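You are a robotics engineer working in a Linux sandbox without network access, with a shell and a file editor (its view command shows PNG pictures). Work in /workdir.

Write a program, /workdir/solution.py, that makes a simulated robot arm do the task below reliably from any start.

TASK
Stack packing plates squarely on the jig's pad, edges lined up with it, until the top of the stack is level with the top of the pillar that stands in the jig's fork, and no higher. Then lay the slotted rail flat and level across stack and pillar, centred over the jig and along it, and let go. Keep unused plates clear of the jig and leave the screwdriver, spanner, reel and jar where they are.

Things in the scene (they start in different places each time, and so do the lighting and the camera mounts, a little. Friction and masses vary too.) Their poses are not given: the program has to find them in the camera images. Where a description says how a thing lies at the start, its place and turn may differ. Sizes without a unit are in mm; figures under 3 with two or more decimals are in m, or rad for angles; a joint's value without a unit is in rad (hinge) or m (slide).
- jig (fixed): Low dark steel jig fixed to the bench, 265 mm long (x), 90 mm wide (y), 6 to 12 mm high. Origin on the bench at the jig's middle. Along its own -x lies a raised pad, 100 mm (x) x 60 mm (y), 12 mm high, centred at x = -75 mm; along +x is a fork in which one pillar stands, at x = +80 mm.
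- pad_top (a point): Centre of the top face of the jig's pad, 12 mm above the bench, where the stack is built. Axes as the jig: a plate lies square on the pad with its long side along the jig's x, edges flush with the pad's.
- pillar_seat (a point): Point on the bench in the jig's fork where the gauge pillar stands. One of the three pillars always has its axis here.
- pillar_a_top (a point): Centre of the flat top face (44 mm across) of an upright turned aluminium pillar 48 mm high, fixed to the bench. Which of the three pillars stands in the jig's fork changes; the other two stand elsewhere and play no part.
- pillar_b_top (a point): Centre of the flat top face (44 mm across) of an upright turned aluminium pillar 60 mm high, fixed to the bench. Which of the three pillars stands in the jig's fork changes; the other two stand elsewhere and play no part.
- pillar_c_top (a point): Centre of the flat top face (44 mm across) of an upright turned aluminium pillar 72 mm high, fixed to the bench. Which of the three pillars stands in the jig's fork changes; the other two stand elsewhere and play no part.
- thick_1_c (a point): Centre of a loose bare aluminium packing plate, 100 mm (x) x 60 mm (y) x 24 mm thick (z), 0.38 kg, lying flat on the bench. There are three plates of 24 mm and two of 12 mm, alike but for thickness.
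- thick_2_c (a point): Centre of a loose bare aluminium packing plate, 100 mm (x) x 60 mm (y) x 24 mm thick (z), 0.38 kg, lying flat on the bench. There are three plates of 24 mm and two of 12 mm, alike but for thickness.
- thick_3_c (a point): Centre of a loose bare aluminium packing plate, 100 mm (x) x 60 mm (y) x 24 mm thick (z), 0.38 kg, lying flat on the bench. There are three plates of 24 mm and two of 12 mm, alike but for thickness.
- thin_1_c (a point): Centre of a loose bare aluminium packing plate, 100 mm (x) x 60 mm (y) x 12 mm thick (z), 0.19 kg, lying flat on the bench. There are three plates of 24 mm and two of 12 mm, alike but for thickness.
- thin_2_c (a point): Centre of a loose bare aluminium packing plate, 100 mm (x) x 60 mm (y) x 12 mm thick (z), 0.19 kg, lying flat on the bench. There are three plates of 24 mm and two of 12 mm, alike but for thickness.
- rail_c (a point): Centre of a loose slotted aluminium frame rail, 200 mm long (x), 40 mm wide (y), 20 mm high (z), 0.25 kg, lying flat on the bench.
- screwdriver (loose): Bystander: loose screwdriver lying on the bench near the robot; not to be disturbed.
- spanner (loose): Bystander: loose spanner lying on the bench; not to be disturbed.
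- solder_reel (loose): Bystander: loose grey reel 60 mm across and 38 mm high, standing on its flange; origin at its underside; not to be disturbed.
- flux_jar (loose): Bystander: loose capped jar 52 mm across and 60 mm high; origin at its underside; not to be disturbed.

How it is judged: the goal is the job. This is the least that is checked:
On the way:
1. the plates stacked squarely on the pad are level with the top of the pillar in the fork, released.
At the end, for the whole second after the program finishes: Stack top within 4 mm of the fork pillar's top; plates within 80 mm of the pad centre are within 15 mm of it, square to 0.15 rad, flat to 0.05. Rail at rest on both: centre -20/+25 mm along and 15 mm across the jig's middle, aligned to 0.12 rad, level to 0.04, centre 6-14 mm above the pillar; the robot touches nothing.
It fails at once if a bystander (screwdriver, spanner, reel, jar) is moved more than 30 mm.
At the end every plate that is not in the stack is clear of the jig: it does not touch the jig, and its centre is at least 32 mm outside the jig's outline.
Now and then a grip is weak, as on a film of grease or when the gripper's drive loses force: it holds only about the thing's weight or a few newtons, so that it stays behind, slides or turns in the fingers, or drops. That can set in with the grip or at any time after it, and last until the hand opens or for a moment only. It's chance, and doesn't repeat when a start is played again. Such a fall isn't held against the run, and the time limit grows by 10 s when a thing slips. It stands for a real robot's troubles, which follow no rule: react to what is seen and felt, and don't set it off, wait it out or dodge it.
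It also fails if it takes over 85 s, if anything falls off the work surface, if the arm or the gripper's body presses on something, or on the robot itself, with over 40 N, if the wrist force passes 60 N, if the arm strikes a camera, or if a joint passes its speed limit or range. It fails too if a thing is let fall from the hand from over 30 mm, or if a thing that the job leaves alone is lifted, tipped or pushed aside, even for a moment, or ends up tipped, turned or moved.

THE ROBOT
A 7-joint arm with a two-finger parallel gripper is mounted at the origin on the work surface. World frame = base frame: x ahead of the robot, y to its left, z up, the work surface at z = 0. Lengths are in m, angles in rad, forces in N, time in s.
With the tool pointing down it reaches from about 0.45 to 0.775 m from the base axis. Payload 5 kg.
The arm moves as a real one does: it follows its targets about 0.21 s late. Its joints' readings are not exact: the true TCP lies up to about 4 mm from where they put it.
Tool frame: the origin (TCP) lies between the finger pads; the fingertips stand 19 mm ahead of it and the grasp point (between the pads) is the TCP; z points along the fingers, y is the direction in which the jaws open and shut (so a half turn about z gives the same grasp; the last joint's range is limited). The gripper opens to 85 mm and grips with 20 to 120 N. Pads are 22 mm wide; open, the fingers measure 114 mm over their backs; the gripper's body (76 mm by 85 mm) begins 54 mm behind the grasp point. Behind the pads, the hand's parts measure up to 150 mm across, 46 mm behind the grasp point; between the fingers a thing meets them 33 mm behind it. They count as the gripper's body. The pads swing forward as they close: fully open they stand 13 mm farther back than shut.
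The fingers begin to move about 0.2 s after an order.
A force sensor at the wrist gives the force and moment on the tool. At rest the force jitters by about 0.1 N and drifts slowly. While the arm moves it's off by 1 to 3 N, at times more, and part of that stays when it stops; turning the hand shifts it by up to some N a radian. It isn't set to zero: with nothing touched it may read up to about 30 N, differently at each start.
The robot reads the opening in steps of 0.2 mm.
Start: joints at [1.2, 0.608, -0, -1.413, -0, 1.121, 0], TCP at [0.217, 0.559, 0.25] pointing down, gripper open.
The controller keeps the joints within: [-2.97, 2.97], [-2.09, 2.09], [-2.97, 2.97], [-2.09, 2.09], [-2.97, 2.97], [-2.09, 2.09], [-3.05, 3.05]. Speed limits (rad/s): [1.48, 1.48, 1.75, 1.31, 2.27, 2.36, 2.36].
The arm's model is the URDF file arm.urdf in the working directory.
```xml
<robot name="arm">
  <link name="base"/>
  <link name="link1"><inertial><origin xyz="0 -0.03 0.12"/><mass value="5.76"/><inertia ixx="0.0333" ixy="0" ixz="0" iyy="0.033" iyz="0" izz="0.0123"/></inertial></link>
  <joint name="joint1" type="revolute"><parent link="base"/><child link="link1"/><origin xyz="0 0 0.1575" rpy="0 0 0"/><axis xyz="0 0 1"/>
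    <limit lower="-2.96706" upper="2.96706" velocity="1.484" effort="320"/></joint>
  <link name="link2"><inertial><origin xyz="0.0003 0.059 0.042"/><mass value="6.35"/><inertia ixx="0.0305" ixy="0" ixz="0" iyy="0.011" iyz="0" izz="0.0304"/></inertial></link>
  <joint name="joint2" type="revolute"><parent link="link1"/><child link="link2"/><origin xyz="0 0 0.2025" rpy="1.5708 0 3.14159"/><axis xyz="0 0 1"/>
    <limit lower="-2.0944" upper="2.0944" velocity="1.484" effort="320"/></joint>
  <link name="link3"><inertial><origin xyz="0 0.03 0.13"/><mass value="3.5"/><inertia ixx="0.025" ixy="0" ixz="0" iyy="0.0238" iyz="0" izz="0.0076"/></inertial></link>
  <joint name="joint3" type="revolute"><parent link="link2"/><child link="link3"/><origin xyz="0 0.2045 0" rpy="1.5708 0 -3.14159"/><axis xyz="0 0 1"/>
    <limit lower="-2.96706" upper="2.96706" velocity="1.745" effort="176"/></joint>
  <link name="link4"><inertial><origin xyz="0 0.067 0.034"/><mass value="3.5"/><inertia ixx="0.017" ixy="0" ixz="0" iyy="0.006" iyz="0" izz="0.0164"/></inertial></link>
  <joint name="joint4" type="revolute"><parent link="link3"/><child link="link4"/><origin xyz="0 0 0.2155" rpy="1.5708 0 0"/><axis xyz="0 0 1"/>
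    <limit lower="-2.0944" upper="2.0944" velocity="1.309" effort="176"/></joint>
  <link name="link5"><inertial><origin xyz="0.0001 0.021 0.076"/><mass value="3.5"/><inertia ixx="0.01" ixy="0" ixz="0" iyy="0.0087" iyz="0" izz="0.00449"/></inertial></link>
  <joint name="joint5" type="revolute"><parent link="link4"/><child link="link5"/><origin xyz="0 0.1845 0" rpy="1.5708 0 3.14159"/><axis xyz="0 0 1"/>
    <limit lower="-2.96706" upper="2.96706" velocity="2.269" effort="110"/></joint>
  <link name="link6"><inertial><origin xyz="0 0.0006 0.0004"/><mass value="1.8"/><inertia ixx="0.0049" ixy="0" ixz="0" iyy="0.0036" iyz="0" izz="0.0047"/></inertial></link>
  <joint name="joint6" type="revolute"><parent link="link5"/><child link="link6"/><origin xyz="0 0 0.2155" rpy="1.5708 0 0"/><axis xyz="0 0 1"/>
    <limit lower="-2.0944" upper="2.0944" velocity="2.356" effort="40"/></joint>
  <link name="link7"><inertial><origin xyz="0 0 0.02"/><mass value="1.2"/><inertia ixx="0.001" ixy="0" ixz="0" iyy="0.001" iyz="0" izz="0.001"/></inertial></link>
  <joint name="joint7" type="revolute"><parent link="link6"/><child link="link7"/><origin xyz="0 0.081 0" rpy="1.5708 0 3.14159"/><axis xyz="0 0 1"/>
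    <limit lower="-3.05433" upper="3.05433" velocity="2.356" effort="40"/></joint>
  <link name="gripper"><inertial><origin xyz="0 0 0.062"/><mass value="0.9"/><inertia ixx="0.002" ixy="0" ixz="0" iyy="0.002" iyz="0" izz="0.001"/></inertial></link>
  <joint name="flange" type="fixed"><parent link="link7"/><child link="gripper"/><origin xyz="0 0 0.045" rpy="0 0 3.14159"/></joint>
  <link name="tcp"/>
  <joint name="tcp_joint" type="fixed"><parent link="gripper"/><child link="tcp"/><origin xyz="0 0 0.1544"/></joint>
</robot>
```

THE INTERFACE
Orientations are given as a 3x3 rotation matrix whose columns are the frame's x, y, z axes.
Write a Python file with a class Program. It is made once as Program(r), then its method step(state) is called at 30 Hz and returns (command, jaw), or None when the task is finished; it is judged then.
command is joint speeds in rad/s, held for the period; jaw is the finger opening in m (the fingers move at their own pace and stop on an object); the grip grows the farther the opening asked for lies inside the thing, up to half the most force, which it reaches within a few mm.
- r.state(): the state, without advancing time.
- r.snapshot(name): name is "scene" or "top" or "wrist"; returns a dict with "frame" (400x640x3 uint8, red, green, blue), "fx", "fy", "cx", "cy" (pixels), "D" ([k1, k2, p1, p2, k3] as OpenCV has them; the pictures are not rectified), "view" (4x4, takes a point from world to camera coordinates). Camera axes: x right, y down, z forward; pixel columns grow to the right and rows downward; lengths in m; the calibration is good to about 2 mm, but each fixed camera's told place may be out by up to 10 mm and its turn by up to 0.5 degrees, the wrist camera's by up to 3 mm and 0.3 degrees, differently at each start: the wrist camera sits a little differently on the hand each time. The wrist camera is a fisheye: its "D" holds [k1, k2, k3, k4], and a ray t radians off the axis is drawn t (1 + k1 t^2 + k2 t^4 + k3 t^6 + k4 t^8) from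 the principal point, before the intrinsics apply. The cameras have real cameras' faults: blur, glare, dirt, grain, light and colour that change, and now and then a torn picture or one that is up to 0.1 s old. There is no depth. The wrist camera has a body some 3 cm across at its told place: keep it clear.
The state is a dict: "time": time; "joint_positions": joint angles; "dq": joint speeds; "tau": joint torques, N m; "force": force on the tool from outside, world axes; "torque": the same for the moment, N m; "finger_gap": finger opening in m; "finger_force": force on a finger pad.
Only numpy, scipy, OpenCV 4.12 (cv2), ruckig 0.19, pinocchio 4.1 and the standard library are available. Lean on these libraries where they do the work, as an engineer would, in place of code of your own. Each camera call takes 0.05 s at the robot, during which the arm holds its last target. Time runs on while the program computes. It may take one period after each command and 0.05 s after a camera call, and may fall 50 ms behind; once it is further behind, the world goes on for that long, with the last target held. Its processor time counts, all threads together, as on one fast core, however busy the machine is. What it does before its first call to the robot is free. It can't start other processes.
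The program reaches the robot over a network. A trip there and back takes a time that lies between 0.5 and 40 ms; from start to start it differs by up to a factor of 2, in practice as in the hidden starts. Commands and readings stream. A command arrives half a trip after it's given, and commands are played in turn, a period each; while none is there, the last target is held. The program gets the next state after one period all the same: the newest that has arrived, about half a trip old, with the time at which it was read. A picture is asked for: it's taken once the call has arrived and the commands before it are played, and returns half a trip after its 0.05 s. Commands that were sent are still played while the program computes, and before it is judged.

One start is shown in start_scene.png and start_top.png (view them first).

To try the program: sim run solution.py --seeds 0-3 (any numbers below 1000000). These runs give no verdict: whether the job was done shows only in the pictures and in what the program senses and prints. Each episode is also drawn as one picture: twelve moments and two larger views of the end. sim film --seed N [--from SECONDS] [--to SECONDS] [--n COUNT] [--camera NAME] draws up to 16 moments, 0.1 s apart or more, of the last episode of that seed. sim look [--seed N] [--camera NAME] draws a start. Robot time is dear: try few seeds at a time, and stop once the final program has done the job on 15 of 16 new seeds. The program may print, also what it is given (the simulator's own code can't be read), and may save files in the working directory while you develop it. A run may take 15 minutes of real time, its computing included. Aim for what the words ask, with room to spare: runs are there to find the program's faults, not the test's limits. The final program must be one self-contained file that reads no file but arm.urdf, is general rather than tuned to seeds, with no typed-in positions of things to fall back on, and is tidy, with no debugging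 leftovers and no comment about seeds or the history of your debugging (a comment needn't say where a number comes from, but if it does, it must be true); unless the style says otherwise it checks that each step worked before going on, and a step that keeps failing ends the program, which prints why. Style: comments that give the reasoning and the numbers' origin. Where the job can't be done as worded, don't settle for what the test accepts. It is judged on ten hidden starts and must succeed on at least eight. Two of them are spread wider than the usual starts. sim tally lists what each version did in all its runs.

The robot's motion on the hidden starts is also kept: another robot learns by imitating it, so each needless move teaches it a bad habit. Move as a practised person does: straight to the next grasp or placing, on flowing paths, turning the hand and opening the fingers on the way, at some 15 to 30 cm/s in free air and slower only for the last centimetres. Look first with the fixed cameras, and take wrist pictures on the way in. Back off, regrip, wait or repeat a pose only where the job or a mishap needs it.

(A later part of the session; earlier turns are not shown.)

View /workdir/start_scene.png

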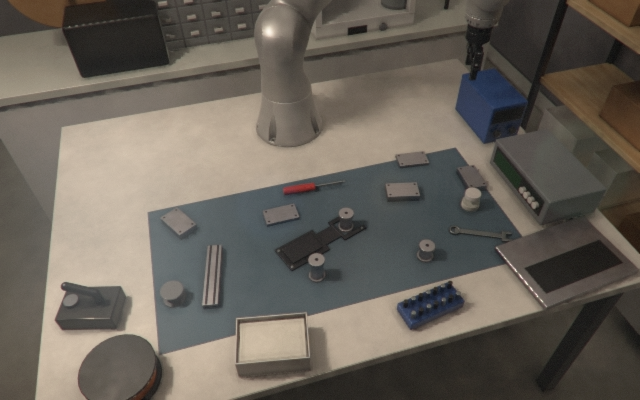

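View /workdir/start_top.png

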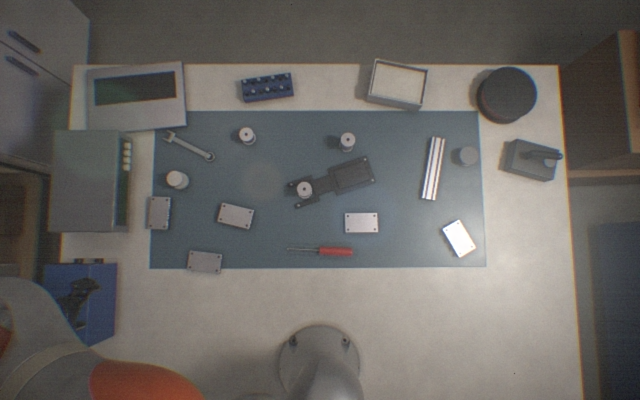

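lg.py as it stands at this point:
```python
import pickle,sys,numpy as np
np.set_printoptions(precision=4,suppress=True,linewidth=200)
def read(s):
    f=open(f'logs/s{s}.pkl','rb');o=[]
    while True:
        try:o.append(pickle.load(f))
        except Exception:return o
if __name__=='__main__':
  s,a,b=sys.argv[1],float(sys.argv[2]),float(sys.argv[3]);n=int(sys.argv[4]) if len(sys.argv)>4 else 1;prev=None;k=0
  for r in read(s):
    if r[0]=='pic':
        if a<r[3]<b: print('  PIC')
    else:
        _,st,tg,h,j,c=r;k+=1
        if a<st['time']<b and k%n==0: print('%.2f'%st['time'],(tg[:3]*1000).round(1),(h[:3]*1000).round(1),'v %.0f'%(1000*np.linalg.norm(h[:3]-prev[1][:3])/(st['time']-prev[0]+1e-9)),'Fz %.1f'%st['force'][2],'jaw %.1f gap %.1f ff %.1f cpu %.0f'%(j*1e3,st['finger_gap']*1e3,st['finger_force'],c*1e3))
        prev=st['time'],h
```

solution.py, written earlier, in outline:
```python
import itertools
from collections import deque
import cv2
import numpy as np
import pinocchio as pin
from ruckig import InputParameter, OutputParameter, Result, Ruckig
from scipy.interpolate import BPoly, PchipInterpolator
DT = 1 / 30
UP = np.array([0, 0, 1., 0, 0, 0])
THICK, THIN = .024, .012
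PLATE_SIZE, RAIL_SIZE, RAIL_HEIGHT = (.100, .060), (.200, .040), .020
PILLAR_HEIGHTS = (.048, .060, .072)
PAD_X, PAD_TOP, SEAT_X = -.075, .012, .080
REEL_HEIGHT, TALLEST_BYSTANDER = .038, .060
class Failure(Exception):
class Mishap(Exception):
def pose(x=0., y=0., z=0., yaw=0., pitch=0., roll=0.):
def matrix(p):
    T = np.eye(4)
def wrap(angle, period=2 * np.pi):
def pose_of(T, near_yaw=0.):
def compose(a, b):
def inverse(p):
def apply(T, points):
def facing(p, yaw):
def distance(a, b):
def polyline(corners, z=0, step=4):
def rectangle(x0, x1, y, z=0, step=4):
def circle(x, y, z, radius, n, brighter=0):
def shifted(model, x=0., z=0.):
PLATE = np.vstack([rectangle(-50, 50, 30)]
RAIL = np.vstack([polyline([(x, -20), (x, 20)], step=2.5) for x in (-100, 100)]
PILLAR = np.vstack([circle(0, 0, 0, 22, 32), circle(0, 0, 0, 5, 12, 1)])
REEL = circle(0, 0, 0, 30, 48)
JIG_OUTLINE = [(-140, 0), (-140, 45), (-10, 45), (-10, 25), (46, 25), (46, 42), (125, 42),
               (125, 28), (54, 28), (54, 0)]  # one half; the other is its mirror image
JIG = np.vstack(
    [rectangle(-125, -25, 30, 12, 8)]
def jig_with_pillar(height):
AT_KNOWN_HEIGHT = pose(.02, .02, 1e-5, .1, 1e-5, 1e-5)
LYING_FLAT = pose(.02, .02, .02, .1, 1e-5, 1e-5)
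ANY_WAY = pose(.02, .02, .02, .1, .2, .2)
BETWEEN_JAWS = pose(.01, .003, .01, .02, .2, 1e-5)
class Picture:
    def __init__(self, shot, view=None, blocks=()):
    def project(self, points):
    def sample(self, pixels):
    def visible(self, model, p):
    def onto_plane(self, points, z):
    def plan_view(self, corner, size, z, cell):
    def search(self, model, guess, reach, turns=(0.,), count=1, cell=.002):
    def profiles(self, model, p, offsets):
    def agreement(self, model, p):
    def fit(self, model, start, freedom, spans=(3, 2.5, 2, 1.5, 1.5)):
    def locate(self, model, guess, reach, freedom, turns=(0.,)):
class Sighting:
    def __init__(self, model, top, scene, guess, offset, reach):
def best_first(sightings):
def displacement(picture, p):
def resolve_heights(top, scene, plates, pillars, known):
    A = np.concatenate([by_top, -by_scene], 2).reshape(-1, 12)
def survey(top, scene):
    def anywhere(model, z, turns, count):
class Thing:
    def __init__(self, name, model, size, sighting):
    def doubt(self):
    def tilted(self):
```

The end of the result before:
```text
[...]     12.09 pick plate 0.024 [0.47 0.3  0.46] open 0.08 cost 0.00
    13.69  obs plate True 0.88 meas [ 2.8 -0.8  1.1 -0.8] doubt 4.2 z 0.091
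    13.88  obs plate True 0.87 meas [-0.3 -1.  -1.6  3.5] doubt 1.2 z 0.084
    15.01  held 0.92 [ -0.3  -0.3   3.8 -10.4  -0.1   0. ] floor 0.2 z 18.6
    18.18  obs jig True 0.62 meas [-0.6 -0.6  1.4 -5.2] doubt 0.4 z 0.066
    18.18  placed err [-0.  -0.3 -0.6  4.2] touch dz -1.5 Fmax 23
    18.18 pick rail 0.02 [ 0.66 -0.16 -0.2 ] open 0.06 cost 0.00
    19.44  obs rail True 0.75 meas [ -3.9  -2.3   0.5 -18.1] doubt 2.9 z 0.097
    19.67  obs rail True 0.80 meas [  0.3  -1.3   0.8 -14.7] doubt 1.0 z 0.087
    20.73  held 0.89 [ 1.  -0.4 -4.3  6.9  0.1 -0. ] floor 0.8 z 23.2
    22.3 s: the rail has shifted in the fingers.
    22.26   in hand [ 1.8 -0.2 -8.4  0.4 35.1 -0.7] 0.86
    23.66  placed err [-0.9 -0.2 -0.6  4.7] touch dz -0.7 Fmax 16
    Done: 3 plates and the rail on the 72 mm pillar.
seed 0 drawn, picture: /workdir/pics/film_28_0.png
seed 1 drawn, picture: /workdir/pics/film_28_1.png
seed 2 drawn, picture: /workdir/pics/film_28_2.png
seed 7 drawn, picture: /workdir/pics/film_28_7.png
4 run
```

```bash
cd /workdir; cat > a8.py <<'E'
from solution import *
from lg import read
import sys,re
for s in map(int,sys.argv[1:]):
    L=read(s);A=Arm();S=[r for r in L if r[0]=='st'];T=np.array([r[1]['time'] for r in S]);H=np.array([r[3] for r in S])
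    pics=[r for r in L if r[0]=='pic' and r[1]=='wrist'];mount=pics[0][2]['view']@matrix(H[0])
    sh=[r[2] for r in L if r[0]=='pic' and r[1]!='wrist'][:2]
    pl,ra,jg,pi,_=survey(Picture(sh[0]),Picture(sh[1]));m=jig_with_pillar(pi[0].height)
    res=[]
    for r in pics[1:]:
        i=np.searchsorted(T,r[3]);h=pose_of(np.linalg.inv(r[2]['view'])@mount,H[i][3])
        v=(H[i+1]-H[i])/(T[i+1]-T[i]);P=Picture(r[2],blocks=hand_blocks(h,.07))
        if distance(h,jg.pose)>.25 or abs(h[3]-jg.pose[3])>.5: continue
        q,p,c=P.locate(m,jg.pose,.035,LYING_FLAT,.015*np.arange(-3,4))
        if q>.33: res.append((r[3],q,p,v,h))
    st=[x[2] for x in res if np.linalg.norm(x[3][:3])<.01 and distance(x[4],jg.pose)<.1 and distance(x[4],jg.pose)>.05];ref=np.median(st,0)
    for t,q,p,v,h in res:
        e=(p-ref)[:4]*1000;print(s,'%.2f q%.2f'%(t,q),'v',(v[:4]*1000).round(),'e',e.round(1),'tau %.0f ms'%(e[:3]@v[:3]/(v[:3]@v[:3])) if np.linalg.norm(v[:3])>.03 else '')
E
python3 a8.py 0 1 2 3 7
```

```text
0 5.54 q0.43 v [ -49. -244.  -51.  634.] e [-0.5 -1.5 -0.6 15.9] tau 6 ms
0 5.77 q0.38 v [ -41. -135.  -91.  403.] e [-1.9 -1.9 -0.2  4.1] tau 12 ms
0 7.13 q0.60 v [ 0. -0.  1. -0.] e [ 0.3  0.3 -0.4  0.8] 
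0 11.98 q0.39 v [ -87.  201.  -22. 1087.] e [-2.7  1.5  0.3 32.5] tau 11 ms
0 13.42 q0.51 v [-0.  0.  1.  0.] e [-0.3 -0.3  0.4 -0.8] 
0 18.90 q0.39 v [-0. -0.  1. -0.] e [-0.9  0.9 -3.3  0.1] 
1 8.72 q0.39 v [ -33. -183.  -47. 1107.] e [-2.8  0.3 -4.6 -6.7] tau 7 ms
1 8.95 q0.43 v [ -36. -125.  -95.  683.] e [ -2.8  -1.1  -1.7 -10.3] tau 16 ms
1 10.14 q0.56 v [ 0. -0.  1.  0.] e [ -1.1   0.1   0.2 -14.6] 
1 14.91 q0.48 v [-91. 228. -22. 181.] e [-2.4  3.7 -0.7 -7.1] tau 18 ms
1 16.27 q0.49 v [ 0. -0.  1.  0.] e [ 1.1 -0.1 -0.2 14.6] 
1 17.66 q0.37 v [ 109. -146.  -73.  216.] e [ -1.4   1.8  -5.3 -13.2] tau -1 ms
1 20.32 q0.44 v [-165.  174.  -18. -227.] e [-2.1  2.6 -2.3 -5.3] tau 15 ms
1 21.75 q0.33 v [-0.  0.  1.  0.] e [ -3.    0.9  -3.5 -25.9] 
2 5.41 q0.46 v [ -20. -250.  -67.  445.] e [ 0.6  0.2 -5.4  5.3] tau 5 ms
2 6.83 q0.60 v [0. 0. 2. 0.] e [0.7 0.4 0.  0. ] 
2 8.08 q0.58 v [-128. -221.  -34.  605.] e [ 2.   2.6 -5.1 18.5] tau -10 ms
2 10.75 q0.49 v [  62.  231.  -20. -555.] e [  4.    4.   -0.5 -11.9] tau 21 ms
2 12.18 q0.38 v [ 0. -0.  1.  0.] e [ 0.  -4.2 -1.8  1.5] 
2 13.67 q0.67 v [ 68. 254. -40.  30.] e [ 0.5  2.9 -0.3  6.8] tau 11 ms
2 13.86 q0.80 v [ 41. 189. -57. -10.] e [ 2.4 14.4 15.4  4. ] tau 48 ms
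2 16.64 q0.48 v [-147. -185.  -58.  -23.] e [ 0.2  0.6 -3.8  5.6] tau 1 ms
2 18.20 q0.36 v [ 0.  0.  1. -0.] e [ -2.1   0.    0.7 -27.4] 
2 19.16 q0.54 v [ 217. -106.  -33. -803.] e [  3.4   1.3  -1.6 -12.5] tau 11 ms
2 19.35 q0.51 v [ 146.  -84.  -70. -604.] e [  4.8  -0.1   1.4 -13.5] tau 18 ms
2 21.63 q0.42 v [-162.  167.    1.  688.] e [-0.6  3.5 -4.5 12.7] tau 13 ms
2 23.12 q0.36 v [-0.  0.  1. -0.] e [ 1.6  1.1 -3.  17. ] 
3 8.03 q0.33 v [  26. -264.  -23.   74.] e [ -3.   -0.8  -1.8 -18.7] tau 2 ms
3 8.30 q0.52 v [  -3. -213.  -43.   52.] e [-0.4 -1.  -2.9  0.1] tau 7 ms
3 8.50 q0.53 v [ -12. -118.  -63.    0.] e [ 0.  -1.3 -1.3  3.1] tau 13 ms
3 9.93 q0.56 v [-0.  0.  1.  0.] e [-0.2 -0.1 -0.  -5.1] 
3 10.96 q0.53 v [-115. -227.   -4. -641.] e [ 0.8 -3.6 -1.2 -8. ] tau 12 ms
3 11.22 q0.57 v [-107. -165.  -69. -502.] e [ 1.6 -0.7 -4.5 -0.7] tau 6 ms
3 11.38 q0.54 v [ -62.  -82.  -82. -275.] e [ 2.1  1.  -4.2 -3.1] tau 8 ms
3 13.58 q0.43 v [ 88. 216. -17. 604.] e [ 0.4  4.4 -1.4 10.9] tau 19 ms
3 14.98 q0.56 v [-1.  0.  0.  0.] e [0.2 0.1 0.  5.1] 
3 20.07 q0.38 v [-109.  183.  -22. 1101.] e [-0.7  1.2 -0.1 25.1] tau 7 ms
7 5.31 q0.34 v [  63. -250.  -62. -115.] e [ 1.  -1.6 -3.6  1.9] tau 10 ms
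7 5.53 q0.36 v [  22. -143. -107. -113.] e [ 2.9 -2.6 -1.2 29.9] tau 18 ms
7 6.67 q0.60 v [ 0.  0.  2. -0.] e [ 0.  -0.2  0.6  0.8] 
7 10.72 q0.48 v [  23.  150.  -21. 1705.] e [-3.1  1.9 -0.8 18.2] tau 10 ms
7 12.09 q0.55 v [-0. -0.  1. -0.] e [0. 0. 0. 0.] 
7 16.74 q0.36 v [ -21. -226.  -39.  656.] e [ -2.4  -0.9  -4.1 -21.5] tau 8 ms
7 18.18 q0.42 v [-0. -0.  1. -0.] e [ -0.3   0.9  -1.8 -11.1] 
7 22.26 q0.36 v [-132.  156.  -13. 1373.] e [-2.7  1.1 -2.4  1.7] tau 13 ms
```

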